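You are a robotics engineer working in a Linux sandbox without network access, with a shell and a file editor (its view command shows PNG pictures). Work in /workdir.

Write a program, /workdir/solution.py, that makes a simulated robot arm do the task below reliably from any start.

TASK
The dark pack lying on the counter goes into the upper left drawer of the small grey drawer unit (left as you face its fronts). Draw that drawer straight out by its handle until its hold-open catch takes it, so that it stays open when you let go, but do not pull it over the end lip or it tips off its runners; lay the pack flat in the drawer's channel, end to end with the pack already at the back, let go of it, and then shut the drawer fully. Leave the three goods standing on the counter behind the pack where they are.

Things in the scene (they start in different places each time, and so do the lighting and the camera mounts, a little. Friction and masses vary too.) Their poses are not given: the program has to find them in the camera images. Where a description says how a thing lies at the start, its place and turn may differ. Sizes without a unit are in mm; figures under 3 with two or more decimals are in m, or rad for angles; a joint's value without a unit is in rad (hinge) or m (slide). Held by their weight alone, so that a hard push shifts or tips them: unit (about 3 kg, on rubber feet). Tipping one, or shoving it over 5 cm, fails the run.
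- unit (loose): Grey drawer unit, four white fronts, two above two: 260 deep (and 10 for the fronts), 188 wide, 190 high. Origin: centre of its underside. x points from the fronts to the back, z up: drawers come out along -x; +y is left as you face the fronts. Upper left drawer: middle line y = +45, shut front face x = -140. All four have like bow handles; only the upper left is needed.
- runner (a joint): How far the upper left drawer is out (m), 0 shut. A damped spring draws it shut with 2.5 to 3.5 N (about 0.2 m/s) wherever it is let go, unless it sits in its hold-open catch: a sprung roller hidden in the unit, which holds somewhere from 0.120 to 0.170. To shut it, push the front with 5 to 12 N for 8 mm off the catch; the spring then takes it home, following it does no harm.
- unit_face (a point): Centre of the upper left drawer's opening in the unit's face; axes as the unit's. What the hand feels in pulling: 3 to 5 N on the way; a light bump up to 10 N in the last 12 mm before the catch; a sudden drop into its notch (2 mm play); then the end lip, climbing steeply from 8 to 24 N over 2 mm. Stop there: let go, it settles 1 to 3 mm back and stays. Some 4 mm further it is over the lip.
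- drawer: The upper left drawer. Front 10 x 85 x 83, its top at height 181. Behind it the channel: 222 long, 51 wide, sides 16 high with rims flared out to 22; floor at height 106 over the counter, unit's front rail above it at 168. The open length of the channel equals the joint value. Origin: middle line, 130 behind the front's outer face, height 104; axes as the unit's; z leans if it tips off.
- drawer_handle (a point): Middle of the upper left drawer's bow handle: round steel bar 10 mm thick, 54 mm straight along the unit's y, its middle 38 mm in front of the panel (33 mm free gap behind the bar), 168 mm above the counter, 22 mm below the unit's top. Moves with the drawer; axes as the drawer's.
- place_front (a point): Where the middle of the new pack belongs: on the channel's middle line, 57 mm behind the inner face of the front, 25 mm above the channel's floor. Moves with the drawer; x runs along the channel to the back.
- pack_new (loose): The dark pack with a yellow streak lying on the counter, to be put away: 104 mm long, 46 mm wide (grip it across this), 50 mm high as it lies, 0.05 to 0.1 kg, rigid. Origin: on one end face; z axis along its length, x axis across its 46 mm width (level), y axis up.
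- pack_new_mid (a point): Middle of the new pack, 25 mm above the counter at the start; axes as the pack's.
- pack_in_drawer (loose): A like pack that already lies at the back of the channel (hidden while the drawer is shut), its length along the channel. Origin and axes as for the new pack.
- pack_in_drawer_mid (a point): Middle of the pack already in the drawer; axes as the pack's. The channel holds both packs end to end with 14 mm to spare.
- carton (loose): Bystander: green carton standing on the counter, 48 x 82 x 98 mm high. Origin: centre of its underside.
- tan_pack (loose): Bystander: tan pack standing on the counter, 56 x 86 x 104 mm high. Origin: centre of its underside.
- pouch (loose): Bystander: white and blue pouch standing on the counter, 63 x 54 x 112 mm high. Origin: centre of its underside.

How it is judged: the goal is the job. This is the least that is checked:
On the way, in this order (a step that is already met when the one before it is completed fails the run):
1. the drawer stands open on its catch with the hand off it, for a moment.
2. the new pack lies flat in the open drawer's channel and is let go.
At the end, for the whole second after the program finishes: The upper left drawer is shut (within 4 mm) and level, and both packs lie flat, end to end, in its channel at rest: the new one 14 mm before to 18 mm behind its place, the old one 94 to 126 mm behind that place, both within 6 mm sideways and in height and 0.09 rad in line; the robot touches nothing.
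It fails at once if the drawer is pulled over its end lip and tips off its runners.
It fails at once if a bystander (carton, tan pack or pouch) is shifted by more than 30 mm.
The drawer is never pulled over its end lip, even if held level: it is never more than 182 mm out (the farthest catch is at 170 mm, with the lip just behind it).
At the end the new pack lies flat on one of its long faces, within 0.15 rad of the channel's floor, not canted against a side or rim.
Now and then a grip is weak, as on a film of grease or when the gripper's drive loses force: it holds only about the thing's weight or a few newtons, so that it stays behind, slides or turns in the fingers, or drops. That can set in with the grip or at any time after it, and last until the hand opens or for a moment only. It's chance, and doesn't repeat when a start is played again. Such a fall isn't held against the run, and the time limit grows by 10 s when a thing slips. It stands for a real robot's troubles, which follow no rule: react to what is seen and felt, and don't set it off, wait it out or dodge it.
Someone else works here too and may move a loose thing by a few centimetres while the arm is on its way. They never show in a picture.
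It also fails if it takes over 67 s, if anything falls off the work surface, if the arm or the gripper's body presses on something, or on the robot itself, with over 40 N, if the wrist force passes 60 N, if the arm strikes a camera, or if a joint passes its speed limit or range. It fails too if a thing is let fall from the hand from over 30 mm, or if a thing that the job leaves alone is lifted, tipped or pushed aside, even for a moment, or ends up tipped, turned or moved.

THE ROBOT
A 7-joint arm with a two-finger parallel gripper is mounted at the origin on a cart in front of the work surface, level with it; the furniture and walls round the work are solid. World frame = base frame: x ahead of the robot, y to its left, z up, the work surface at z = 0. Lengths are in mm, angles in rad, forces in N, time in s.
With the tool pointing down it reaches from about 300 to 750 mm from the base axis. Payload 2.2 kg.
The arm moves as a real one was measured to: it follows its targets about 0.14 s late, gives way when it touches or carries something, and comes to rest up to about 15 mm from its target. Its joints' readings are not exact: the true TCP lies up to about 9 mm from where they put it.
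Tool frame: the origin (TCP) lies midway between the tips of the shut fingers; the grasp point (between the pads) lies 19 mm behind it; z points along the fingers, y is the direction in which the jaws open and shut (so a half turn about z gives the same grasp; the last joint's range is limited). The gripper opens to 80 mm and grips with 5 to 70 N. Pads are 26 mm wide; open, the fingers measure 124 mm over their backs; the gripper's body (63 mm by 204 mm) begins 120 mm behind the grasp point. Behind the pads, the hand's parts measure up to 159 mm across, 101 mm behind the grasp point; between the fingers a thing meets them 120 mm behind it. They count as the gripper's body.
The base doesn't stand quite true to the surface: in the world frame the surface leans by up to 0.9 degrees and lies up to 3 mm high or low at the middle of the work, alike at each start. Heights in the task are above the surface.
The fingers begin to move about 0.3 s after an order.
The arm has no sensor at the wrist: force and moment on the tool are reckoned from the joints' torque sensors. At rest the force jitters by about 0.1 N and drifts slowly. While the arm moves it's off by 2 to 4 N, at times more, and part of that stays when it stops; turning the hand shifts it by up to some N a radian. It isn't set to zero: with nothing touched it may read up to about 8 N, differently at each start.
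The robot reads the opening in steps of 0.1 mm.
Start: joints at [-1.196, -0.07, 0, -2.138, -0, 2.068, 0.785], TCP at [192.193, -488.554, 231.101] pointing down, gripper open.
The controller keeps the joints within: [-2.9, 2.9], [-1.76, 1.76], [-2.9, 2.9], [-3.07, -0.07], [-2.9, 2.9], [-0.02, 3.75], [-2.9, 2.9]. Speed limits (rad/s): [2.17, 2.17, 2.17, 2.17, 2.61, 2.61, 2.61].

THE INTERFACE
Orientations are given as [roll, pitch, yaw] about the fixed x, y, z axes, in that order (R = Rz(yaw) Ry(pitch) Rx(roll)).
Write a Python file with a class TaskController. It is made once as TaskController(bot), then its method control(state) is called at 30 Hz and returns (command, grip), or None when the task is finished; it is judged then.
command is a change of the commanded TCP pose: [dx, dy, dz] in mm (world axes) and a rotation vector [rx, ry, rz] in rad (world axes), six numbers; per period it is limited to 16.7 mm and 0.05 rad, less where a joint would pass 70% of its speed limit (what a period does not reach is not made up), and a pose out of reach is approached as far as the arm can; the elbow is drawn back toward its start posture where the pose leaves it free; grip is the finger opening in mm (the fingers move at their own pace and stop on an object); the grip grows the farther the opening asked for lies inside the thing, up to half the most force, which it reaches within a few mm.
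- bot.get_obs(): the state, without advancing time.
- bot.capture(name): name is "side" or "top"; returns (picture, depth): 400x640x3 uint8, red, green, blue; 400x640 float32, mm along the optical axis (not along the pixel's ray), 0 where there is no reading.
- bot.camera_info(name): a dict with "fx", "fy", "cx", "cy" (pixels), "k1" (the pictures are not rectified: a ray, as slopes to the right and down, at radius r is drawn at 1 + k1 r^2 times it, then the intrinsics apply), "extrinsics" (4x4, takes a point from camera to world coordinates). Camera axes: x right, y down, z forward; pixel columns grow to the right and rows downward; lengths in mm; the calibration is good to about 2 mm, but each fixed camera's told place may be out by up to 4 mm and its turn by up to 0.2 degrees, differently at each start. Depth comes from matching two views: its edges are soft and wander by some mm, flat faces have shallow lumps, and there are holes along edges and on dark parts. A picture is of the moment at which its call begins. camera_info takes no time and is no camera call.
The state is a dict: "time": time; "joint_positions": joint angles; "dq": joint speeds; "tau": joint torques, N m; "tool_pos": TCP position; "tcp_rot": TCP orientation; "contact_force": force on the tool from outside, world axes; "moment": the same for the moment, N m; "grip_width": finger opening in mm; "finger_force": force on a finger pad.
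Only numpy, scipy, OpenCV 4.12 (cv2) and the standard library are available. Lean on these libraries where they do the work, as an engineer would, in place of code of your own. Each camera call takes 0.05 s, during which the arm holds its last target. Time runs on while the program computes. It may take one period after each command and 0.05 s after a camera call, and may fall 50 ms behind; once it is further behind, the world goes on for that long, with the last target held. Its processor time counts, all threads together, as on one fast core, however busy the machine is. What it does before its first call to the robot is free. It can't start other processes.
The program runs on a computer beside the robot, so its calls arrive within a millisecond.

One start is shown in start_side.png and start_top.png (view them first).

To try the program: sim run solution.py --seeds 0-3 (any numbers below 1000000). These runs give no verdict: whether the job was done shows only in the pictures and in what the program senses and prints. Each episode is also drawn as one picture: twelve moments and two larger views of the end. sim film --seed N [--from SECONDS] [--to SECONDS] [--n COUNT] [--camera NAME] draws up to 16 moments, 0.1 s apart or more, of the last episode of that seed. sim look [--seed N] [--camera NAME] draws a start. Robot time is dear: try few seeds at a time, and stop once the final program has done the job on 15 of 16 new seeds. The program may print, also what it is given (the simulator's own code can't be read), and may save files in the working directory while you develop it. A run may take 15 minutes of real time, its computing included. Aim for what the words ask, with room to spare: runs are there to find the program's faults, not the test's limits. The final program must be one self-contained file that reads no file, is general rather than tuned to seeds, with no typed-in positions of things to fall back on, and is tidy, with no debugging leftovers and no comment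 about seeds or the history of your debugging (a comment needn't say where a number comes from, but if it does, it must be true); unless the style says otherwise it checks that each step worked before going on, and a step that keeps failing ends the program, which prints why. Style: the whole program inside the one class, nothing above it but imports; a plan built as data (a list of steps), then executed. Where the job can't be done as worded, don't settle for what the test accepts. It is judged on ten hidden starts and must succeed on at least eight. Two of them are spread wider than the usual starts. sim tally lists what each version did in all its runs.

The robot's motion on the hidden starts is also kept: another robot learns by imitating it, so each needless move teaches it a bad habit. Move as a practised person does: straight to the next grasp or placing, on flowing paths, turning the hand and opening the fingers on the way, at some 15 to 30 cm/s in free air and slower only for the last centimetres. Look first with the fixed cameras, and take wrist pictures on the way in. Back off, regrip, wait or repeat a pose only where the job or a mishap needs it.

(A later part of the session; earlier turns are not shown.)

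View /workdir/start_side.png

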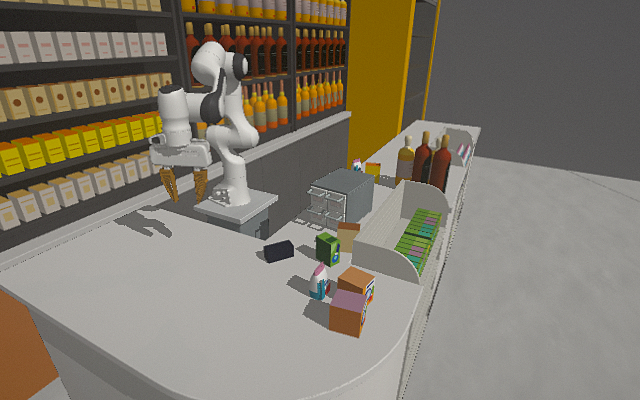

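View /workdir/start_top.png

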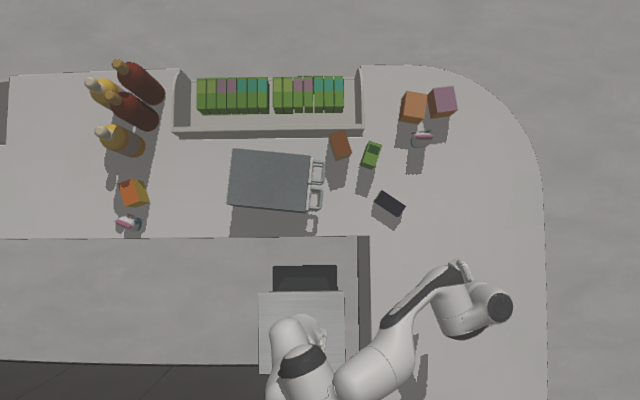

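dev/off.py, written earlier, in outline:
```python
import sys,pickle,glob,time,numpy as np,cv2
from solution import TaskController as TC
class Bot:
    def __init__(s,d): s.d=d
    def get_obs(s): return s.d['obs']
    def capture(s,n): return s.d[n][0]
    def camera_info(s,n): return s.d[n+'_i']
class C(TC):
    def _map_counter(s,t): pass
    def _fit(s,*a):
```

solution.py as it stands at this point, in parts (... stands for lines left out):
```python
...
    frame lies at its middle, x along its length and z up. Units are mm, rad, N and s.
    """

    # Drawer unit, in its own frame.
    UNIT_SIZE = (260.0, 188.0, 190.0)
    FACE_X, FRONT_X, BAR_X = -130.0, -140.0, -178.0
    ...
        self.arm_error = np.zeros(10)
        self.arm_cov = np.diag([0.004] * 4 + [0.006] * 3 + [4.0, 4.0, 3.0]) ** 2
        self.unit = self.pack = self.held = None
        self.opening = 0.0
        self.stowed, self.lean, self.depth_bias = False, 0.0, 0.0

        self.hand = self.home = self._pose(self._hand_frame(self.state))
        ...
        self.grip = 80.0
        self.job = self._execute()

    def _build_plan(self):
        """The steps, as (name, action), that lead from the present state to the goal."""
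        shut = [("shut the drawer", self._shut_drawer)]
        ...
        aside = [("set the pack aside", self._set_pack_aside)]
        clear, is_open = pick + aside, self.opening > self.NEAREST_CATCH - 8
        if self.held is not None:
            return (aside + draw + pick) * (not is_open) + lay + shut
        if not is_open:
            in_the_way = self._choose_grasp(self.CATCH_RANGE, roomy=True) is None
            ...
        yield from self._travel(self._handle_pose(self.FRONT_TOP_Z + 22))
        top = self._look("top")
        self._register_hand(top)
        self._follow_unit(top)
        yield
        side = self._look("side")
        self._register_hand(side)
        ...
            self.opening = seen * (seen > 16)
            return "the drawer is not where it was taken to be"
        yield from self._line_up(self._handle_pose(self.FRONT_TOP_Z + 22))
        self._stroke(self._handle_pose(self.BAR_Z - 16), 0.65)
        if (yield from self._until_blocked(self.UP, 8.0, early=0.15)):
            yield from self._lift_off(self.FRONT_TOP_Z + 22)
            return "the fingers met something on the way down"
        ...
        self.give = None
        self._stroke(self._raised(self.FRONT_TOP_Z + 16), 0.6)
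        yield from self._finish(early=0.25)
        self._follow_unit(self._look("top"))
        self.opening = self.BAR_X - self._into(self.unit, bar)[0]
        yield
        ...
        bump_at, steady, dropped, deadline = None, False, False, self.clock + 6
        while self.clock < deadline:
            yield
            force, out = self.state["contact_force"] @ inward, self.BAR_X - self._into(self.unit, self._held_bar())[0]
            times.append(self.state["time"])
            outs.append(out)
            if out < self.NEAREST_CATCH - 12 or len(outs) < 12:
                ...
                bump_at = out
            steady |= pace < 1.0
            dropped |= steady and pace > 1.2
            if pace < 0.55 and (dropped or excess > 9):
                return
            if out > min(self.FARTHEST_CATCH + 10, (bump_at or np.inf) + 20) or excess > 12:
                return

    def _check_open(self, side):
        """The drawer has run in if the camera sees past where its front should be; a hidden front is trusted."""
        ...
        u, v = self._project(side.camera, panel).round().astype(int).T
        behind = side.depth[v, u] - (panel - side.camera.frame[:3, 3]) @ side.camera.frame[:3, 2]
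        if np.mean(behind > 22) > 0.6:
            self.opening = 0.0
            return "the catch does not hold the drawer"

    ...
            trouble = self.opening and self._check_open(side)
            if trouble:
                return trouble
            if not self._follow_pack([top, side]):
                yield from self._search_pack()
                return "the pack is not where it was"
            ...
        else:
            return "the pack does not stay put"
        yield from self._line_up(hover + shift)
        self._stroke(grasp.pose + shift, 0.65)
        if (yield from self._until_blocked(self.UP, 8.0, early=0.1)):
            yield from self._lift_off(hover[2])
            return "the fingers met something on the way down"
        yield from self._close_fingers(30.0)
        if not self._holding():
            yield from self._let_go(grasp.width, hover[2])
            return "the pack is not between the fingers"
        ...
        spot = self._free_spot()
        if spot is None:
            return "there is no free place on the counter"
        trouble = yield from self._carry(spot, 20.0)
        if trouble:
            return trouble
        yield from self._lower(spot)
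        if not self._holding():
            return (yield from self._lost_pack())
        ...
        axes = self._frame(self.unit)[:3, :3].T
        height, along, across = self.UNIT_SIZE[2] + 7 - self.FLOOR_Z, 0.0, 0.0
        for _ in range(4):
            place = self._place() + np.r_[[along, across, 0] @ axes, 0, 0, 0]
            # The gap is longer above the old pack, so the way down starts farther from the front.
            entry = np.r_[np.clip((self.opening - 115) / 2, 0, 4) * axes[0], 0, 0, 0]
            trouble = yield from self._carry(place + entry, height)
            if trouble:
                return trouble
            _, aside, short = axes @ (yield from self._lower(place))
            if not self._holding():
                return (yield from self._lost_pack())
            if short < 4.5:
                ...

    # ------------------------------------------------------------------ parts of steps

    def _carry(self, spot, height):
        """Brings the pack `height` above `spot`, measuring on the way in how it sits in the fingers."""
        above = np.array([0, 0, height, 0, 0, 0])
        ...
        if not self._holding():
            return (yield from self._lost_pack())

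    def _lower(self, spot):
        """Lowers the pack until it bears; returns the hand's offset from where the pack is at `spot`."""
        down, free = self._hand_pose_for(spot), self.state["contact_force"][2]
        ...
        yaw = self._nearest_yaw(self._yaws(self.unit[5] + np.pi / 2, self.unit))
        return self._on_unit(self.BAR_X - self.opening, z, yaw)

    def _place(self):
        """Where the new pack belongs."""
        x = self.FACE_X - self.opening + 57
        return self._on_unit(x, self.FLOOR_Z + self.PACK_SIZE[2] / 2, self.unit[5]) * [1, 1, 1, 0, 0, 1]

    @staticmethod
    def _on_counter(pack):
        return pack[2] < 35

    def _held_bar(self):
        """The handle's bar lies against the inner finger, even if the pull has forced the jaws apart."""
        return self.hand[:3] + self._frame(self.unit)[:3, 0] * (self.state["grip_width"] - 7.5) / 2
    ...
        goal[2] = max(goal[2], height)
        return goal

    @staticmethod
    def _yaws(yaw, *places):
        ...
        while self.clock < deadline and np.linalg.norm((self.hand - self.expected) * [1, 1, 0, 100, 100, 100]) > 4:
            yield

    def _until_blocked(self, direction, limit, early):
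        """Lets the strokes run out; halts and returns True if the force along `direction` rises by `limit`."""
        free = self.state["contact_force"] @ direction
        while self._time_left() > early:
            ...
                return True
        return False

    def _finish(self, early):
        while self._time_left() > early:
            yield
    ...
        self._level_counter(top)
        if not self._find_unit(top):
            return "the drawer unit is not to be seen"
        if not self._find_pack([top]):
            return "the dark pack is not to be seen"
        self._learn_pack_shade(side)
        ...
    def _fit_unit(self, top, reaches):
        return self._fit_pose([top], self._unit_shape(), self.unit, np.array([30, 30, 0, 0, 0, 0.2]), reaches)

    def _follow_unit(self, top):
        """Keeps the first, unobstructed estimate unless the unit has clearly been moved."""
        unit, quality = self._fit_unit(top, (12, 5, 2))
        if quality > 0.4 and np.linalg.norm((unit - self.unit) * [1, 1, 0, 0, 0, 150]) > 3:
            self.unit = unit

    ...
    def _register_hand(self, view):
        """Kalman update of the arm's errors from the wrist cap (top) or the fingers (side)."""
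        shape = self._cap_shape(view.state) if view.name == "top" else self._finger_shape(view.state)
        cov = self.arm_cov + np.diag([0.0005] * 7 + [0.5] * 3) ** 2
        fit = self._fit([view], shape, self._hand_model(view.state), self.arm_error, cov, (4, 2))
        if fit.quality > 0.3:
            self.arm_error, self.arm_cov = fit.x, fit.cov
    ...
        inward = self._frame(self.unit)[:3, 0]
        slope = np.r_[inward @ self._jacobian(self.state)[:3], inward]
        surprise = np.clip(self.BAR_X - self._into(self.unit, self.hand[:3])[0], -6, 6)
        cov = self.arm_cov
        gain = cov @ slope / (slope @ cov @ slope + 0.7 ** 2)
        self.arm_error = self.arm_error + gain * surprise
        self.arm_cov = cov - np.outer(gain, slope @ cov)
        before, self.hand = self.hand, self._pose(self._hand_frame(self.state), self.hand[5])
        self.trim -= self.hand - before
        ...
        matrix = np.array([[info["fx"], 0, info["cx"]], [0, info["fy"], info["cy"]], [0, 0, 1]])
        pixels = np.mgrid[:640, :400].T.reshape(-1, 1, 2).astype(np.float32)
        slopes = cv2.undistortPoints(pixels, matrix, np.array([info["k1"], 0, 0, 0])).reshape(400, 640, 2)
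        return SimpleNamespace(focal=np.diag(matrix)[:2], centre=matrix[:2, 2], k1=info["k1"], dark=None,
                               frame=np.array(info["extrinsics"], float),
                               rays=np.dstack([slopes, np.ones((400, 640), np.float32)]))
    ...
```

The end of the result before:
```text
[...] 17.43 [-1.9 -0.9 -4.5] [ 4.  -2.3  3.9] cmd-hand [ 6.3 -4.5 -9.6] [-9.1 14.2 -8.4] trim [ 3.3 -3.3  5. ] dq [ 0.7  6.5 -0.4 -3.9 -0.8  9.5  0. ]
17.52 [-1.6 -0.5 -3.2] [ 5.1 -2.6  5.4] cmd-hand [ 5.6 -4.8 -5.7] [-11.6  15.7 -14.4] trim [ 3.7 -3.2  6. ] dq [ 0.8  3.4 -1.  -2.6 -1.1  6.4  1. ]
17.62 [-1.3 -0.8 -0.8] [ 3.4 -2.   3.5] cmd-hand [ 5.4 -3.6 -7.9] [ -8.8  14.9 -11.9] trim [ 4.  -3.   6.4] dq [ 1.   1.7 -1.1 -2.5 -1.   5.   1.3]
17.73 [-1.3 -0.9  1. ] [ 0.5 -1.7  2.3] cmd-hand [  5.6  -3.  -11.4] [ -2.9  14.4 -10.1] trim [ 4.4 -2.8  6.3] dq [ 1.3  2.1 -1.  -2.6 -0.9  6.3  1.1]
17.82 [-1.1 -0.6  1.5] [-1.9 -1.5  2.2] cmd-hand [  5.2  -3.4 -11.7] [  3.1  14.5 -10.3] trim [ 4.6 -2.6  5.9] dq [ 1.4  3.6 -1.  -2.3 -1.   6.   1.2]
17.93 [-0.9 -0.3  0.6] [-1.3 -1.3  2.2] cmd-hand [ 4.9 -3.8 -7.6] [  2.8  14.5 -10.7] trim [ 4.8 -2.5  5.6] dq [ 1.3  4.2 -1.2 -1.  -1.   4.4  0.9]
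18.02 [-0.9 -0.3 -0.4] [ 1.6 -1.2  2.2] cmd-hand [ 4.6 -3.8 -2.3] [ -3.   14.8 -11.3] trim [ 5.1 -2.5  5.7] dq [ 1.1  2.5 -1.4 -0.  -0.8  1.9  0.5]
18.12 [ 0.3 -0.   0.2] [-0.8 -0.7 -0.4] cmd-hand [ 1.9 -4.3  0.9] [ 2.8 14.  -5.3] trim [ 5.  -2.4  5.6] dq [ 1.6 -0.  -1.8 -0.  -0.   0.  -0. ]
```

```bash
cd /workdir; python3 - <<'E'
s=open('solution.py').read()
def rep(a,b):
    global s
    assert s.count(a)==1,a
    s=s.replace(a,b)
def between(a,b,new):
    global s
    i=s.index(a);j=s.index(b,i);s=s[:i]+new+s[j:]
between("    # Drawer unit, in its own frame.","    def _build_plan",'''    # The drawer unit, in its own frame, and the pack.
    UNIT_SIZE = (260.0, 188.0, 190.0)
    FACE_X, FRONT_X, BAR_X = -130.0, -140.0, -178.0
    CHANNEL_Y, FLOOR_Z, RIM_Z, BAR_Z, FRONT_TOP_Z = 45.0, 106.0, 128.0, 168.0, 181.0
    NEAREST_CATCH, FARTHEST_CATCH = 120.0, 170.0
    CATCH_RANGE = (120.0, 145.0, 170.0)
    SETTLING = 7.0      # how far the bar rests behind where the pulling hand feels it at the lip
    PACK_SIZE = (104.0, 46.0, 50.0)

    # The arm, as modified Denavit-Hartenberg rows: a, d, alpha in quarter turns.
    LINKS = ((0, 333, 0), (0, 0, -1), (0, 316, 1), (82.5, 0, 1), (-82.5, 384, -1), (0, 0, 1), (88, 0, 1))
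    # Sections of a finger: distance from the tip, half width, thickness.
    FINGER = ((0.0, 12.5, 1.5), (45.0, 12.5, 23.5), (112.0, 11.5, 45.0))
    # The dark cap on the wrist: offset from the last axis, distance from the TCP, slope, two radii.
    CAP = (-0.5, 389.7, 0.22, 34.3, 33.4)

    # Servo: the lag expected of the arm, and by how much each joint's target is led (rad, s).
    LAG, KP, KI = 0.1, 1.4, 3.5
    JOINT_FRICTION = np.array([3.5, 7.5, 2, 3.5, 9, 3, 10]) * 1e-3
    EXTRA_LAG = np.array([0, 0.06, 0, 0.05, 0, 0.07, 0.015])
    ERROR_CAP = np.array([8.0] * 3 + [0.02] * 3)

    SPEED, TURN_RATE = 190.0, 0.72  # mean speeds of a long stroke in free air
    CREEP = 45.0                    # speed of feeling for the catch
    GRASP_DEPTH = 21.0              # fingertips below the pack's top, which keeps them over the rims
    MAP_CORNER, MAP_CELL, MAP_SHAPE = np.array([100.0, -800.0]), 4.0, (200, 350)
    MAX_TRIES = 4

    # ------------------------------------------------------------------ plan

    def __init__(self, bot):
        self.bot = bot
        self.state = bot.get_obs()
        self.cameras = {name: self._camera(bot.camera_info(name)) for name in ("top", "side")}
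        self.levelling = np.eye(4)  # takes the world into the counter frame
        self.depth_bias = 0.0       # of the side camera, on the drawer's front
        # Errors of the seven joint readings and of the base's place, with their covariance.
        self.arm_error = np.zeros(10)
        self.arm_cov = np.diag([0.004] * 4 + [0.006] * 3 + [4.0, 4.0, 3.0]) ** 2

        self.unit = self.pack = self.terrain = self.bare = None
        self.held, self.lean = None, 0.0  # the pack's pose in the tool frame; the hand's lean on it
        self.opening, self.stowed = 0.0, False
        self.lip_force = 8.0              # over the drawer's drag: more than the bump before the catch

        self.hand = self.home = self._pose(self._hand_frame(self.state))
        self.sent, self.grip = self.hand.copy(), 80.0
        self.trim, self.sliding = np.zeros(6), np.zeros(7)
        self.give = None                  # while the drawer guides the hand: the direction it runs in
        self.clock, self.last_time = 0.0, None
        self._halt(self.hand)
        self.job = self._execute()

''')
rep("/ 190,","/ self.SPEED,")
rep("return (aside + draw + pick) * (not is_open) + lay + shut","return aside + draw * (not is_open) + pick + lay + shut")
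rep('''            if pace < 0.55 and (dropped or excess > 9):
                return
            if out > min(self.FARTHEST_CATCH + 10, (bump_at or np.inf) + 20) or excess > 12:
                return
''','''            stalled = pace < 0.55 and (dropped or excess > self.lip_force)
            dragging_unit = bump_at is not None and out > bump_at + 20 and excess > 4
            if stalled or dragging_unit or excess > 13 or out > self.FARTHEST_CATCH + 10:
                return
''')
rep("            self.opening = 0.0\n            return \"the catch","            self.opening, self.lip_force = 0.0, self.lip_force + 1.5\n            return \"the catch")
rep('''            force, out = self.state["contact_force"] @ inward, self.BAR_X - self._into(self.unit, self._held_bar())[0]
''','''            force = self.state["contact_force"] @ inward
            out = self.BAR_X - self._into(self.unit, self._held_bar())[0]
''')
between('''            if not self._follow_pack([top, side]):''','''        self._stroke(grasp.pose + shift''','''            found = self._follow_pack([top, side])
            shift = self._small_shift(aimed_at)
            if found and shift is not None:
                yield from self._line_up(hover + shift)
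                found = self._follow_pack([self._look("side")])
                if found and self._small_shift(aimed_at + shift) is not None:
                    break
            if not found:
                yield from self._search_pack()
                return "the pack is not where it was"
        else:
            return "the pack does not stay put"
''')
rep("    def _held_bar(",'''    def _small_shift(self, earlier):
        """How the pack's pose differs from an earlier one; None if it takes a new approach."""
        shift = self.pack - earlier
        shift[3:] = 0, 0, (shift[5] + np.pi / 2) % np.pi - np.pi / 2
        return shift if np.linalg.norm(shift[:3]) < 5 and abs(shift[5]) < 0.08 else None

    def _held_bar(''')
rep("        self._follow_unit(top)\n","        self._follow_unit(top, 3.0)\n")
rep('self._follow_unit(self._look("top"))','self._follow_unit(self._look("top"), 3.0)')
rep("def _follow_unit(self, top):","def _follow_unit(self, top, least):")
rep("150]) > 3:","150]) > least:")
rep("unless the unit has clearly been moved","unless the unit has moved by over `least`")
rep("self._carry(spot, 20.0)","self._carry(lambda: spot + [0, 0, 20, 0, 0, 0])")
between("    def _carry(","    def _lower(",'''    def _carry(self, where):
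        """Brings the pack to the pose `where()`, measuring on the way in how it sits in the fingers."""
        yield from self._travel(self._hand_pose_for(where()))
        if self._holding():
            top = self._look("top")
            self._register_hand(top)
            self._follow_unit(top, 8.0)
            yield
            side = self._look("side")
            self._register_hand(side)
            self._measure_hold(side)
            yield from self._line_up(self._hand_pose_for(where()))
        if not self._holding():
            return (yield from self._lost_pack())

''')
between("            place = self._place() + np.r_","            if not self._holding():",'''            # The gap is longer above the old pack, so the way down starts farther from the front.
            entry = along + np.clip((self.opening - 115) / 2, 0, 4)
            trouble = yield from self._carry(lambda: self._place(entry, across, height))
            if trouble:
                return trouble
            _, aside, short = axes @ (yield from self._lower(self._place(along, across)))
''')
between("    def _place(self):","    @staticmethod",'''    def _place(self, along=0.0, across=0.0, up=0.0):
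        """The pose in which the new pack belongs, shifted along the unit's axes."""
        middle = np.array([self.FACE_X - self.opening + 57 + along, self.CHANNEL_Y + across,
                           self.FLOOR_Z + self.PACK_SIZE[2] / 2 + up])
        return np.r_[self._apply(self._frame(self.unit), middle), 0, 0, self.unit[5]]

''')
rep("if not self._find_pack([top]):","if not (self._find_pack([top]) or self._find_pack([side])):")
rep("dark=None,","dark=75,")
rep("        cov = self.arm_cov\n        gain = cov @ slope / (slope @ cov @ slope + 0.7 ** 2)","        gain = self.arm_cov @ slope / (slope @ self.arm_cov @ slope + 0.7 ** 2)")
rep("self.arm_cov = cov - np.outer(gain, slope @ cov)","self.arm_cov = self.arm_cov - np.outer(gain, slope @ self.arm_cov)")
rep("def _until_blocked(self, direction, limit, early):","def _descend(self, goal, early):")
between('''        """Lets the strokes run out; halts''',"    def _finish(",'''        """Goes down to `goal`; returns False, halted, if the fingers meet something first."""
        self._stroke(goal, 0.65)
        free = self.state["contact_force"][2]
        while self._time_left() > early:
            yield
            if self.state["contact_force"][2] - free > 8:
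                self._halt(self.hand)
                return False
        return True

''')
rep('''        self._stroke(self._handle_pose(self.BAR_Z - 16), 0.65)
        if (yield from self._until_blocked(self.UP, 8.0, early=0.15)):''','''        if not (yield from self._descend(self._handle_pose(self.BAR_Z - 16), early=0.15)):''')
rep('''        self._stroke(grasp.pose + shift, 0.65)
        if (yield from self._until_blocked(self.UP, 8.0, early=0.1)):''','''        if not (yield from self._descend(grasp.pose + shift, early=0.1)):''')
open('solution.py','w').write(s)
s=open('dev/wrap.txt').read()
rep("def _follow_unit(s,t):","def _follow_unit(s,t,l):");rep("super()._follow_unit(t)","super()._follow_unit(t,l)")
open('dev/wrap.txt','w').write(s)
E
sed -n 60,640p solution.py
```

```bash
cd /workdir; sed -n 330,480p solution.py >/dev/null; cd dev; cat > tu.py <<'E'
from off import *
from types import SimpleNamespace as NS
rng=np.random.default_rng(0);E=[];P=[]
for f in sorted(glob.glob('run_*.pkl')):
    v=pickle.load(open(f,'rb'))['views'];c=TC(Bot({**v[0],**v[1]}));c._survey();u=c.unit.copy()
    V=[NS(name=n,camera=c.cameras[n],picture=w[n][0][0],depth=w[n][0][1],state=w['obs']) for w in v for n in('top','side') if n in w]
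    nat=[np.linalg.norm((c._fit_unit(x,(12,5,2))[0]-u)*[1,1,0,0,0,150]).round(1) for x in V if x.name=='top'];e=[]
    for i in range(8):
        a=rng.uniform(0,6.3);c.unit=u+[30*np.cos(a),30*np.sin(a),0,0,0,rng.uniform(-.08,.08)];c._follow_unit(V[2],3);e.append(np.linalg.norm((c.unit-u)*[1,1,0,0,0,150]))
    c.unit=u;p=[]
    if v[7:8] and 'side' in v[7] and v[7]['held'] is None and v[7]['opening']>100:
      c.opening=v[7]['opening'];c.pack=v[7]['pack'];c._follow_pack(V[6:8]);k=c.pack.copy()
      for i in range(8):
        a=rng.uniform(0,6.3);r=rng.uniform(10,45);c.pack=k+[r*np.cos(a),r*np.sin(a),0,0,0,rng.uniform(-.3,.3)];ok=c._follow_pack(V[7:8]);d=c.pack-k;p.append(np.hypot(np.linalg.norm(d[:2]),50*np.sin(d[5])) if ok else -1)
    print(f,np.array(nat),np.array(e).round(),np.array(p).round())
E
OMP_NUM_THREADS=1 python3 tu.py
```

```text
        self.unit = self.pack = self.terrain = self.bare = None
        self.held, self.lean = None, 0.0  # the pack's pose in the tool frame; the hand's lean on it
        self.opening, self.stowed = 0.0, False
        self.lip_force = 8.0              # over the drawer's drag: more than the bump before the catch

        self.hand = self.home = self._pose(self._hand_frame(self.state))
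        self.sent, self.grip = self.hand.copy(), 80.0
        self.trim, self.sliding = np.zeros(6), np.zeros(7)
        self.give = None                  # while the drawer guides the hand: the direction it runs in
        self.clock, self.last_time = 0.0, None
        self._halt(self.hand)
        self.job = self._execute()

    def _build_plan(self):
        """The steps, as (name, action), that lead from the present state to the goal."""
        shut = [("shut the drawer", self._shut_drawer)]
        if self.stowed:
            return shut
        lay = [("lay the pack in", self._lay_pack)]
        draw = [("grip the handle", self._grip_handle), ("pull to the catch", self._pull_drawer)]
        pick = [("pick up the pack", self._pick_pack)]
        aside = [("set the pack aside", self._set_pack_aside)]
        clear, is_open = pick + aside, self.opening > self.NEAREST_CATCH - 8
        if self.held is not None:
            return aside + draw * (not is_open) + pick + lay + shut
        if not is_open:
            in_the_way = self._choose_grasp(self.CATCH_RANGE, roomy=True) is None
            return clear * in_the_way + draw + pick + lay + shut
        in_the_way = self._on_counter(self.pack) and self._choose_grasp([self.opening]) is None
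        return (shut + clear + draw) * in_the_way + pick + lay + shut

    def _execute(self):
        """Runs the plan. An action returns why it failed, if it did; the rest is then planned anew."""
        trouble = self._survey()
        if trouble:
            print(f"Stopped: {trouble}.")
            return
        plan, failures = self._build_plan(), Counter()
        while plan:
            name, action = plan.pop(0)
            trouble = yield from action()
            if not trouble:
                continue
            failures[name] += 1
            if failures[name] == self.MAX_TRIES or self.pack is None:
                print(f"Stopped: could not {name}: {trouble}.")
                return
            print(f"Trying again to {name}: {trouble}.")
            plan = self._build_plan()
        print("Done: the pack is in the drawer and the drawer is shut.")

    def control(self, state):
        self.state = state
        self.hand = self._pose(self._hand_frame(state), self.hand[5])
        try:
            next(self.job)
        except StopIteration:
            return None
        return self._servo(), self.grip

    # ------------------------------------------------------------------ steps

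    def _grip_handle(self):
        """Comes down with one finger behind the bar and closes lightly on it."""
        self.grip = 26.0
        yield from self._travel(self._handle_pose(self.FRONT_TOP_Z + 22))
        top = self._look("top")
        self._register_hand(top)
        self._follow_unit(top, 3.0)
        yield
        side = self._look("side")
        self._register_hand(side)
        seen = self._seen_opening(side)
        if abs(seen - self.opening) > 16:
            self.opening = seen * (seen > 16)
            return "the drawer is not where it was taken to be"
        yield from self._line_up(self._handle_pose(self.FRONT_TOP_Z + 22))
        if not (yield from self._descend(self._handle_pose(self.BAR_Z - 16), early=0.15)):
            yield from self._lift_off(self.FRONT_TOP_Z + 22)
            return "the fingers met something on the way down"
        yield from self._close_fingers(7.0)
        if self.state["finger_force"] < 1.5 and self.state["grip_width"] < 7.4:
            yield from self._let_go(26.0, self.FRONT_TOP_Z + 22)
            return "the bar is not between the fingers"
        if self.opening == 0:
            self._register_touch()

    def _pull_drawer(self):
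        """Draws the drawer out until it stands at the end lip, lets go and sees that it stays."""
        inward = self._frame(self.unit)[:3, 0]
        self.give = inward
        self._stroke(self._goal() - np.r_[max(0, 66 - self.opening) * inward, 0, 0, 0], 1.0)
        self.drift[:3] = -self.CREEP * inward
        yield from self._feel_for_lip(inward)
        bar, width = self._held_bar() + self.SETTLING * inward, self.state["grip_width"]
        self._halt(self.hand + np.r_[(2 + max(0, width - 66) / 2) * inward, 0, 0, 0])
        yield from self._let_go(min(80.0, width + 18))
        self.give = None
        self._stroke(self._raised(self.FRONT_TOP_Z + 16), 0.6)
        yield from self._finish(early=0.25)
        self._follow_unit(self._look("top"), 3.0)
        self.opening = self.BAR_X - self._into(self.unit, bar)[0]
        yield
        side = self._look("side")
        self._follow_pack([side])
        return self._check_open(side)

    def _feel_for_lip(self, inward):
        """Returns once the drawer has slowed on the bump, dropped into the notch and stalled on the lip."""
        times, outs, drag = [], [], []
        bump_at, steady, dropped, deadline = None, False, False, self.clock + 6
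        while self.clock < deadline:
            yield
            force = self.state["contact_force"] @ inward
            out = self.BAR_X - self._into(self.unit, self._held_bar())[0]
            times.append(self.state["time"])
            outs.append(out)
            if out < self.NEAREST_CATCH - 12 or len(outs) < 12:
                drag.append(force)
                if force - drag[0] > 22:
                    return
                continue
            pace = (out - outs[-3]) / (times[-1] - times[-3]) / self.CREEP
            excess = force - np.median(drag[-10:])
            if bump_at is None and pace < 0.75:
                bump_at = out
            steady |= pace < 1.0
            dropped |= steady and pace > 1.2
            stalled = pace < 0.55 and (dropped or excess > self.lip_force)
            dragging_unit = bump_at is not None and out > bump_at + 20 and excess > 4
            if stalled or dragging_unit or excess > 13 or out > self.FARTHEST_CATCH + 10:
                return

    def _check_open(self, side):
        """The drawer has run in if the camera sees past where its front should be; a hidden front is trusted."""
        panel = np.array([(self.FRONT_X - self.opening, self.CHANNEL_Y + y, z)
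                          for y in range(-28, 29, 8) for z in range(115, 150, 8)])
        panel = self._apply(self._frame(self.unit), panel)
        u, v = self._project(side.camera, panel).round().astype(int).T
        behind = side.depth[v, u] - (panel - side.camera.frame[:3, 3]) @ side.camera.frame[:3, 2]
        if np.mean(behind > 22) > 0.6:
            self.opening, self.lip_force = 0.0, self.lip_force + 1.5
            return "the catch does not hold the drawer"

    def _pick_pack(self):
        """Flies to the pack, looking again on the way in as it may have been moved, and grips it."""
        for _ in range(4):
            grasp = self._choose_grasp([self.opening])
            if grasp is None:
                return "there is no room for the hand at the pack"
            aimed_at, hover = self.pack, grasp.pose + [0, 0, self.GRASP_DEPTH + 30, 0, 0, 0]
            self.grip = grasp.width
            yield from self._travel(hover)
            top = self._look("top")
            self._register_hand(top)
            yield
            side = self._look("side")
            self._register_hand(side)
            trouble = self.opening and self._check_open(side)
            if trouble:
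                return trouble
            found = self._follow_pack([top, side])
            shift = self._small_shift(aimed_at)
            if found and shift is not None:
                yield from self._line_up(hover + shift)
                found = self._follow_pack([self._look("side")])
                if found and self._small_shift(aimed_at + shift) is not None:
                    break
            if not found:
                yield from self._search_pack()
                return "the pack is not where it was"
        else:
            return "the pack does not stay put"
        if not (yield from self._descend(grasp.pose + shift, early=0.1)):
            yield from self._lift_off(hover[2])
            return "the fingers met something on the way down"
        yield from self._close_fingers(30.0)
        if not self._holding():
            yield from self._let_go(grasp.width, hover[2])
            return "the pack is not between the fingers"
        if self.state["finger_force"] < 12:
            yield from self._let_go(grasp.width)
            yield from self._close_fingers(30.0)
        self.lean, pack = grasp.lean, self.pack.copy()
        pack[5] += np.pi * round((self.hand[5] - pack[5]) / np.pi)
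        self.held = self._pose(np.linalg.inv(self._frame(self.hand)) @ self._frame(pack))
        self.held[[1, 3, 5]] = 0, np.pi, 0

    def _set_pack_aside(self):
        """Puts the pack on a free part of the counter, already lined up with the drawer."""
        spot = self._free_spot()
        if spot is None:
            return "there is no free place on the counter"
        trouble = yield from self._carry(lambda: spot + [0, 0, 20, 0, 0, 0])
        if trouble:
            return trouble
        yield from self._lower(spot)
        if not self._holding():
            return (yield from self._lost_pack())
        self.pack, self.held = spot, None
        yield from self._let_go(60.0)
        self._stroke(self._raised(self.PACK_SIZE[2] + 30), 0.6)
        yield from self._finish(early=0.25)

    def _lay_pack(self):
        """Carries the pack over the channel, lowers it to the floor and lets go."""
        axes = self._frame(self.unit)[:3, :3].T
        height, along, across = self.UNIT_SIZE[2] + 7 - self.FLOOR_Z, 0.0, 0.0
        for _ in range(4):
            # The gap is longer above the old pack, so the way down starts farther from the front.
            entry = along + np.clip((self.opening - 115) / 2, 0, 4)
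            trouble = yield from self._carry(lambda: self._place(entry, across, height))
            if trouble:
                return trouble
            _, aside, short = axes @ (yield from self._lower(self._place(along, across)))
            if not self._holding():
                return (yield from self._lost_pack())
            if short < 4.5:
                break
            if short > 60:    # on the drawer's front
                along += 4
            elif short > 32:  # on the old pack
                along -= 4
            else:             # on a rim
                across = -1.3 * across or -2.5 * np.sign(aside)
            yield from self._lift_off(self.hand[2] - short + height)
        else:
            return "the pack does not go down into the channel"
        self.pack, self.held = self._place(), None
        yield from self._let_go(58.0)
        self._stroke(self._raised(self.FRONT_TOP_Z + 16), 0.65)
        yield from self._finish(early=0.18)
        self.stowed = self._sees_pack_stowed(self._look("side"), slack=14)
        if not self.stowed:
            yield from self._search_pack()
        if not self.stowed:
            return "the pack does not lie flat in the channel"

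    def _shut_drawer(self):
        """Pushes the handle off the catch with the fingertips, follows it home and leaves it."""
        inward = self._frame(self.unit)[:3, 0]
        along = np.r_[inward, 0, 0, 0]
        self.grip = 16.0
        home = self._on_unit(self.BAR_X - 17.5, self.BAR_Z - 12, self._nearest_yaw(self._channel_yaws()))
        yield from self._travel(home - (self.opening + 14) * along, margin=8, early=0.25)
        delay = max(0, self._time_left() - 0.2)
        self._stroke(home - max(0, self.opening - 16) * along, 0.75, delay)
        self._stroke(home, 0.35 + self.opening / 170, delay + 0.4)
        yield from self._wait(delay + 0.15)
        free, jammed = self.state["contact_force"] @ inward, False
        while self._time_left() > -0.1 and not jammed:
            yield
            on_catch = (home - self.hand)[:3] @ inward > self.opening - 22
            jammed = free - self.state["contact_force"] @ inward > (18 if on_catch else 10)
        felt = (home - self.hand)[:3] @ inward
        if jammed:
            self._halt(self.hand)
        self._stroke(self._goal() + [0, 0, 20, 0, 0, 0] - 20 * along, 0.5)
        yield from self._finish(early=-0.1)
        seen = self._seen_opening(self._look("side"))
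        self.opening = 0.0
        if felt > 5 or seen > 14:
            self.opening = max(felt, seen)
            return f"it still stands {self.opening:.0f} mm out"

    # ------------------------------------------------------------------ parts of steps

    def _carry(self, where):
        """Brings the pack to the pose `where()`, measuring on the way in how it sits in the fingers."""
        yield from self._travel(self._hand_pose_for(where()))
        if self._holding():
            top = self._look("top")
            self._register_hand(top)
            self._follow_unit(top, 8.0)
            yield
            side = self._look("side")
            self._register_hand(side)
            self._measure_hold(side)
            yield from self._line_up(self._hand_pose_for(where()))
        if not self._holding():
            return (yield from self._lost_pack())

    def _lower(self, spot):
        """Lowers the pack until it bears; returns the hand's offset from where the pack is at `spot`."""
        down, free = self._hand_pose_for(spot), self.state["contact_force"][2]
        high = self._goal()[2] - down[2] > 45
        if high:
            self._stroke(down + [0, 0, 24, 0, 0, 0], 0.85)
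        self._stroke(down - [0, 0, 1.5, 0, 0, 0], 0.9, delay=0.5 * high)
        forces = []
        while self._time_left() > -0.1 and self._holding():
            yield
            forces.append(self.state["contact_force"][2] - free)
            # Low down a passing force is only a flared rim guiding the pack in.
            lasting = min(forces[-5:]) if 4 < self.hand[2] - down[2] < 26 else forces[-1]
            if lasting > 6.5 or forces[-1] > 16:
                break
        self._halt(self.hand)
        return (self.hand - down)[:3]

    def _lost_pack(self):
        self._halt(self.reference)
        self.held, self.pack, self.grip = None, None, 58.0
        yield from self._search_pack()
        return "the pack slipped from the fingers"

    def _search_pack(self):
        """Looks for the pack from where the hand is, and then with the arm out of the view."""
        yield from self._lift_off(min(self.hand[2] + 60, self.FRONT_TOP_Z + 16))
        for view_is_clear in (False, True):
            yield from (self._travel(self.home, early=0.0) if view_is_clear else self._wait(0.3))
            top, side = self._look("top"), self._look("side")
            self.stowed = self._sees_pack_stowed(top if view_is_clear else side, slack=7)
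            if self.stowed:
                self.pack = self._place()
                return
            if self._find_pack([top, side]) and (view_is_clear or self._on_counter(self.pack)):
                return
            self.pack = None

    def _holding(self):
        return 42 < self.state["grip_width"] < 54

    def _close_fingers(self, width):
        self.grip, widths = width, []
        while len(widths) < 14 or (widths[-3] - widths[-1] > 0.25 and len(widths) < 45):
            yield
            widths.append(self.state["grip_width"])

    def _let_go(self, width, rise_to=None):
        self.grip, deadline = width, self.clock + 1.0
        parted = min(width - 1, self.state["grip_width"] + 5)
        while self.state["grip_width"] < parted and self.clock < deadline:
            yield
        if rise_to is not None:
            yield from self._lift_off(rise_to)

    def _lift_off(self, height):
        goal = self._raised(height)
        self._stroke(goal, 0.35 + (goal[2] - self._goal()[2]) / 250)
        yield from self._finish(early=0.0)

    # ------------------------------------------------------------------ poses

    def _on_unit(self, x, z, yaw):
        """A downward tool pose on the drawer's middle line."""
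        return np.r_[self._apply(self._frame(self.unit), np.array([x, self.CHANNEL_Y, z])), np.pi, 0, yaw]

    def _handle_pose(self, z):
        yaw = self._nearest_yaw(self._yaws(self.unit[5] + np.pi / 2, self.unit))
        return self._on_unit(self.BAR_X - self.opening, z, yaw)

    def _place(self, along=0.0, across=0.0, up=0.0):
        """The pose in which the new pack belongs, shifted along the unit's axes."""
        middle = np.array([self.FACE_X - self.opening + 57 + along, self.CHANNEL_Y + across,
                           self.FLOOR_Z + self.PACK_SIZE[2] / 2 + up])
        return np.r_[self._apply(self._frame(self.unit), middle), 0, 0, self.unit[5]]

    @staticmethod
    def _on_counter(pack):
        return pack[2] < 35

    def _small_shift(self, earlier):
        """How the pack's pose differs from an earlier one; None if it takes a new approach."""
        shift = self.pack - earlier
        shift[3:] = 0, 0, (shift[5] + np.pi / 2) % np.pi - np.pi / 2
        return shift if np.linalg.norm(shift[:3]) < 5 and abs(shift[5]) < 0.08 else None

    def _held_bar(self):
        """The handle's bar lies against the inner finger, even if the pull has forced the jaws apart."""
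        return self.hand[:3] + self._frame(self.unit)[:3, 0] * (self.state["grip_width"] - 7.5) / 2

    def _raised(self, height):
        goal = self._goal()
        goal[2] = max(goal[2], height)
        return goal

    @staticmethod
    def _yaws(yaw, *places):
        """The equivalents of `yaw`, half a turn apart, that the last joint allows at all `places`."""
        yaws = yaw + np.pi * np.arange(-4, 5)
        for place in places:
            yaws = yaws[abs(yaws - np.arctan2(place[1], place[0]) - np.pi / 4) < 2.72]
        return yaws

    def _nearest_yaw(self, yaws):
        return min(yaws, key=lambda yaw: abs(yaw - self._goal()[5]))

    def _channel_yaws(self, lean=0.0):
        """Tool yaws along the channel at which a hand that leans along its heading leans off the unit."""
        yaws = self._yaws(self.unit[5], self._on_unit(self.BAR_X, 0, 0))
        return [yaw for yaw in yaws if lean * np.cos(yaw - self.unit[5]) < 0.1]

    def _hand_pose_for(self, spot):
        """The tool pose that brings the held pack to `spot`."""
        yaw = self._nearest_yaw(self._channel_yaws(self.lean))
        return self._pose(self._frame([*spot[:3], 0, 0, yaw]) @ np.linalg.inv(self._frame(self.held)), yaw)

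    def _choose_grasp(self, openings, roomy=False):
        """The plainest grasp across the pack's width that keeps the hand clear of everything."""
        pack = self.pack
        levels = [(16, 74.0, 0.0), (12, 64.0, 0.0)]
        if not roomy:
            levels += [(8, 60.0, 0.0), (8, 64.0, 0.2), (8, 64.0, -0.2), (4, 58.0, 0.0)]
        for margin, width, roll in levels:
            heights, hand = self._obstacles(openings, margin), self._hand_points(width)
            for tilt, shift in ((0, 0), (0, 10), (0.2, 5), (0.35, 8), (0.5, 5)):
                options = []
                for yaw, side in itertools.product(self._yaws(pack[5], pack), (1, -1)):
                    z = pack[2] + self.PACK_SIZE[2] / 2 - self.GRASP_DEPTH + 10 * np.sin(tilt)
                    offset = side * shift * np.array([np.cos(yaw), np.sin(yaw)])
                    pose = np.r_[pack[:2] + offset, z, np.pi + roll, side * tilt, yaw]
                    lean = side * np.sin(tilt)
                    onward = [abs(y - yaw) for y in self._channel_yaws(lean)]
                    if onward and self._above(heights, self._apply(self._frame(pose), hand)).all():
                        turning = abs(yaw - self._goal()[5]) + min(onward)
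                        options.append(SimpleNamespace(pose=pose, width=width, lean=lean, turning=turning))
                if options:
                    return min(options, key=lambda option: option.turning)
        return None

    def _free_spot(self):
        """The nearest bare spot from which the pack can be picked plainly with the drawer out."""
        heights = self._obstacles(self.CATCH_RANGE, 24)
        hand = self._hand_points(74.0)
        hand = hand @ self._frame([0, 0, 0, np.pi, 0, self.unit[5]])[:3, :3].T + [0, 0, 28]
        spots = np.argwhere(cv2.erode(self.bare, self._disc(85))[::4, ::4]) * 4 * self.MAP_CELL + self.MAP_CORNER
        spots = spots[abs(np.linalg.norm(spots, axis=1) - 530) < 130]
        for spot in spots[np.argsort(np.linalg.norm(spots - self.pack[:2], axis=1))]:
            if self._above(heights, hand + [*spot, 0]).all():
                return np.r_[spot, self.PACK_SIZE[2] / 2, 0, 0, self.unit[5]]
        return None

    # ------------------------------------------------------------------ obstacles

    def _map_counter(self, top):
        """Height map of what stands on the counter, but for the unit, the pack and the arm."""
        points = self._cloud(top)
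        points[..., 2] = cv2.medianBlur(np.ascontiguousarray(points[..., 2]), 3)
        points = points[(top.depth > 0) & (points[..., 2] < 400) & (points[..., 0] > 250)]
        points = points[np.linalg.norm(points[:, :2] - self.home[:2], axis=1) > 140]
        cells = self._cells(points)
        self.terrain = np.full(self.MAP_SHAPE, -1000, np.float32)
        np.maximum.at(self.terrain, cells, points[:, 2])
        self.terrain = cv2.morphologyEx(self.terrain, cv2.MORPH_CLOSE, np.ones((3, 3)))
        self._paint(self.terrain, self.pack, (-72, 72), (-42, 42), 0)
        self.bare = (abs(self.terrain) < 14).astype(np.uint8)
        self._paint(self.terrain, self.unit, (-200, 145), (-110, 110), 0)
        self.terrain[self.terrain < 14] = 0

    def _obstacles(self, openings, margin, with_pack=False):
        """The height map with the unit and its drawer at `openings`, widened by `margin`."""
        boxes = [((self.FRONT_X, 130), (-94, 94), self.UNIT_SIZE[2]),
                 ((self.BAR_X - 5, self.FRONT_X), (-83, -7), self.BAR_Z + 5)]
        for out in openings:
            boxes += [((self.FACE_X - out, self.FACE_X), (10, 80), self.RIM_Z),
                      ((self.FRONT_X - out, self.FACE_X - out), (2, 88), self.FRONT_TOP_Z),
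                      ((self.BAR_X - 5 - out, self.FRONT_X - out), (7, 83), self.BAR_Z + 5)]
        heights = np.zeros_like(self.terrain)
        if with_pack:
            self._paint(heights, self.pack, (-52, 52), (-25, 25), self.pack[2] + 25)
        for xs, ys, z in sorted(boxes, key=lambda box: box[2]):
            self._paint(heights, self.unit, xs, ys, z)
        heights = cv2.dilate(np.maximum(heights, self.terrain), self._disc(margin))
        return heights + margin / 2

    def _paint(self, heights, pose, xs, ys, z):
        corners = np.array([(xs[i], ys[j], 0) for i, j in ((0, 0), (0, 1), (1, 1), (1, 0))])
        rows, columns = self._cells(self._apply(self._frame(pose), corners))
        cv2.fillConvexPoly(heights, np.c_[columns, rows].astype(np.int32), float(z))

    def _disc(self, radius):
        return cv2.getStructuringElement(cv2.MORPH_ELLIPSE, (2 * round(radius / self.MAP_CELL) + 1,) * 2)

    def _cells(self, points):
        cells = np.rint((points[..., :2] - self.MAP_CORNER) / self.MAP_CELL).astype(int)
        return tuple(np.moveaxis(cells.clip(0, np.array(self.MAP_SHAPE) - 1), -1, 0))

    def _above(self, heights, points):
        return points[..., 2] > heights[self._cells(points)]

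    def _hand_points(self, width, held=None):
        """Points on the underside of the hand, and of the pack if `held`, in the tool frame."""
        backs, _, thicknesses = zip(*self.FINGER)
        points = [(x, side * (width / 2 + share * np.interp(back, backs, thicknesses)), -back)
                  for back in (0, 15, 30, 45, 65, 90, 120) for x in (-13, 0, 13)
                  for side in (-1, 1) for share in (0, 1)]
        for y in np.linspace(-102, 102, 15):
            points += [(x, y, -139) for x in np.linspace(-32, 32, 5)] + [(-34, y, -180), (34, y, -180)]
        if held is None:
            return np.array(points)
        bottom = np.array([(x, y, -25) for x in np.linspace(-52, 52, 8) for y in (-23, -8, 8, 23)])
        return np.vstack([points, self._apply(self._frame(held), bottom)])

    # ------------------------------------------------------------------ motion

    def _travel(self, goal, margin=16, early=0.4):
        """Up, across and down as overlapping strokes, in the quickest timing that clears everything."""
        start = self._goal()
        heights = self._obstacles([self.opening], margin, with_pack=self.held is None and self.pack is not None)
        hand = self._hand_points(max(self.grip, self.state["grip_width"]), self.held)
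        across = (goal - start) * [1, 1, 0, 1, 1, 1]
        share = np.linspace(0, 1, 31)
        poses = start * [1, 1, 0, 1, 1, 1] + np.outer(self._ease(share), across)
        swept = hand @ Rotation.from_euler("xyz", poses[:, 3:]).as_matrix().swapaxes(1, 2) + poses[:, None, :3]
        needed = heights[self._cells(swept)] - swept[..., 2]
        for end in (0, -1):
            needed[np.linalg.norm(swept[..., :2] - swept[end, :, :2], axis=2) < 3] = -np.inf
        needed = needed.max(1)

        apex = max(start[2], goal[2], needed.max() + 2)
        rise, fall = apex - start[2], apex - goal[2]
        crossing = max(0.35 + np.linalg.norm(across[:2]) / self.SPEED, np.linalg.norm(across[3:]) / self.TURN_RATE)
        options = []
        for stretch, lead, trail in itertools.product((1.0, 0.5, 0.0), *[(0, 0.2, 0.4, 0.6, 0.8, 1)] * 2):
            rising, falling = (max(0.4 + way / 210, stretch * crossing) for way in (rise, fall))
            times = share * crossing
            z = (start[2] + rise * self._ease((times + lead * rising) / rising)
                 - fall * self._ease((times - crossing + (1 - trail) * falling) / falling))
            if (z >= needed).all():
                options.append((lead * rising + trail * falling, rising, falling, lead * rising, trail * falling))
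        _, rising, falling, lead, trail = min(options, key=lambda option: option[0])
        self._stroke(start + [0, 0, rise, 0, 0, 0], rising)
        self._stroke(self._goal() + across, crossing, delay=lead)
        self._stroke(goal, falling, delay=max(0, lead + crossing + trail - falling))
        while self._time_left() > early and (self.held is None or self._holding()):
            yield

    def _line_up(self, goal):
        """Blends in a last correction and waits until the hand is on the vertical through `goal`."""
        change = goal - self._goal()
        self._stroke(goal, 0.2 + np.linalg.norm(change[:3]) / 100 + np.linalg.norm(change[3:]))
        yield from self._finish(early=0.17)
        deadline = self.clock + 1.0
        while self.clock < deadline and np.linalg.norm((self.hand - self.expected) * [1, 1, 0, 100, 100, 100]) > 4:
            yield

    def _descend(self, goal, early):
        """Goes down to `goal`; returns False, halted, if the fingers meet something first."""
        self._stroke(goal, 0.65)
        free = self.state["contact_force"][2]
        while self._time_left() > early:
            yield
            if self.state["contact_force"][2] - free > 8:
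                self._halt(self.hand)
                return False
        return True

    def _finish(self, early):
        while self._time_left() > early:
            yield

    def _wait(self, seconds):
        deadline = self.clock + seconds
        while self.clock < deadline:
            yield

    def _stroke(self, goal, duration, delay=0.0):
        """Adds a smooth stroke from the present goal to a new one; strokes may overlap."""
        change = goal - self._goal()
        if np.abs(change).max() > 1e-6:
            self.strokes.append((self.clock + delay, duration, change))

    def _halt(self, pose):
        """Drops all strokes and holds `pose`."""
        self.origin, self.reference, self.delayed, self.expected = (pose.copy() for _ in range(4))
        self.strokes, self.drift = [], np.zeros(6)

    def _goal(self):
        return self.origin + sum(change for _, _, change in self.strokes)

    def _time_left(self):
        return max([start + duration for start, duration, _ in self.strokes], default=-np.inf) - self.clock

    def _reference(self):
        return self.origin + sum(change * self._ease((self.clock - start) / duration)
                                 for start, duration, change in self.strokes)

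    @staticmethod
    def _ease(share):
        """Minimum-jerk progress."""
```

```text
run_387422.pkl [0.  0.2 1.  0.9 1. ] [0. 0. 0. 0. 0. 0. 0. 0.] [0. 1. 0. 2. 0. 0. 0. 1.]
run_390847.pkl [0.1 0.8 0.7 0.7 1.1 1.1 0.8] [ 1.  1.  1. 30.  2.  1.  1.  1.] [ 1. 14.  1.  0.  0.  1.  0.  1.]
run_391129.pkl [0.1 0.9 1.4 1.3 1.2 1.2 1.4] [1. 1. 1. 1. 1. 1. 1. 1.] [0. 0. 0. 0. 0. 0. 0. 0.]
run_392818.pkl [0.1 0.3 0.7 0.6 0.7] [0. 0. 0. 0. 0. 0. 0. 0.] [1. 0. 0. 1. 0. 0. 4. 0.]
run_396799.pkl [0.1 0.6 1.7 1.6 1.8] [1. 1. 1. 1. 1. 1. 1. 1.] [ 0. 25.  0.  0.  0. 23.  1.  0.]
run_399788.pkl [0.2 0.3 0.8 0.7 1.  1. ] [0. 0. 0. 0. 0. 0. 0. 0.] [0. 0. 0. 0. 0. 0. 0. 1.]
run_400074.pkl [0.1 0.4 3.2 3.1 3.1 3.1] [0. 0. 0. 0. 0. 0. 0. 0.] [0. 0. 0. 1. 0. 0. 0. 0.]
run_403622.pkl [0.1 0.1 0.1 0.6 0.6 0.7 0.8] [0. 0. 0. 0. 0. 0. 0. 0.] []
run_412605.pkl [0.1 0.3 2.1 2.1 2.2] [0. 0. 0. 0. 0. 0. 0. 0.] [0. 0. 0. 0. 0. 0. 0. 0.]
run_413050.pkl [0.1 0.2 0.8 0.8 0.8 0.9 0.8] [0. 0. 0. 0. 0. 0. 0. 0.] [ 0.  1.  0. 19.  0.  0.  0.  0.]
run_414680.pkl [0.1 0.6 0.7 0.6 0.7] [1. 1. 1. 1. 1. 1. 1. 1.] [0. 0. 0. 0. 3. 0. 3. 0.]
run_415268.pkl [0.  1.1 0.3 0.4 0.7] [1. 1. 1. 1. 1. 1. 1. 1.] [0. 2. 0. 0. 0. 0. 0. 0.]
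run_415506.pkl [0.1 0.4 0.5 0.5 0.8] [1. 0. 1. 1. 1. 1. 1. 1.] [0. 0. 0. 0. 0. 0. 0. 0.]
run_417021.pkl [0.1 1.  3.  3.1 2.9] [1. 1. 1. 1. 1. 1. 1. 1.] [0. 0. 0. 1. 0. 0. 0. 0.]
run_417050.pkl [0.1 0.4 0.2 0.1 0.3 0.1] [0. 0. 0. 0. 0. 0. 0. 0.] [ 0.  0. 10.  0.  0.  0.  0.  0.]
```

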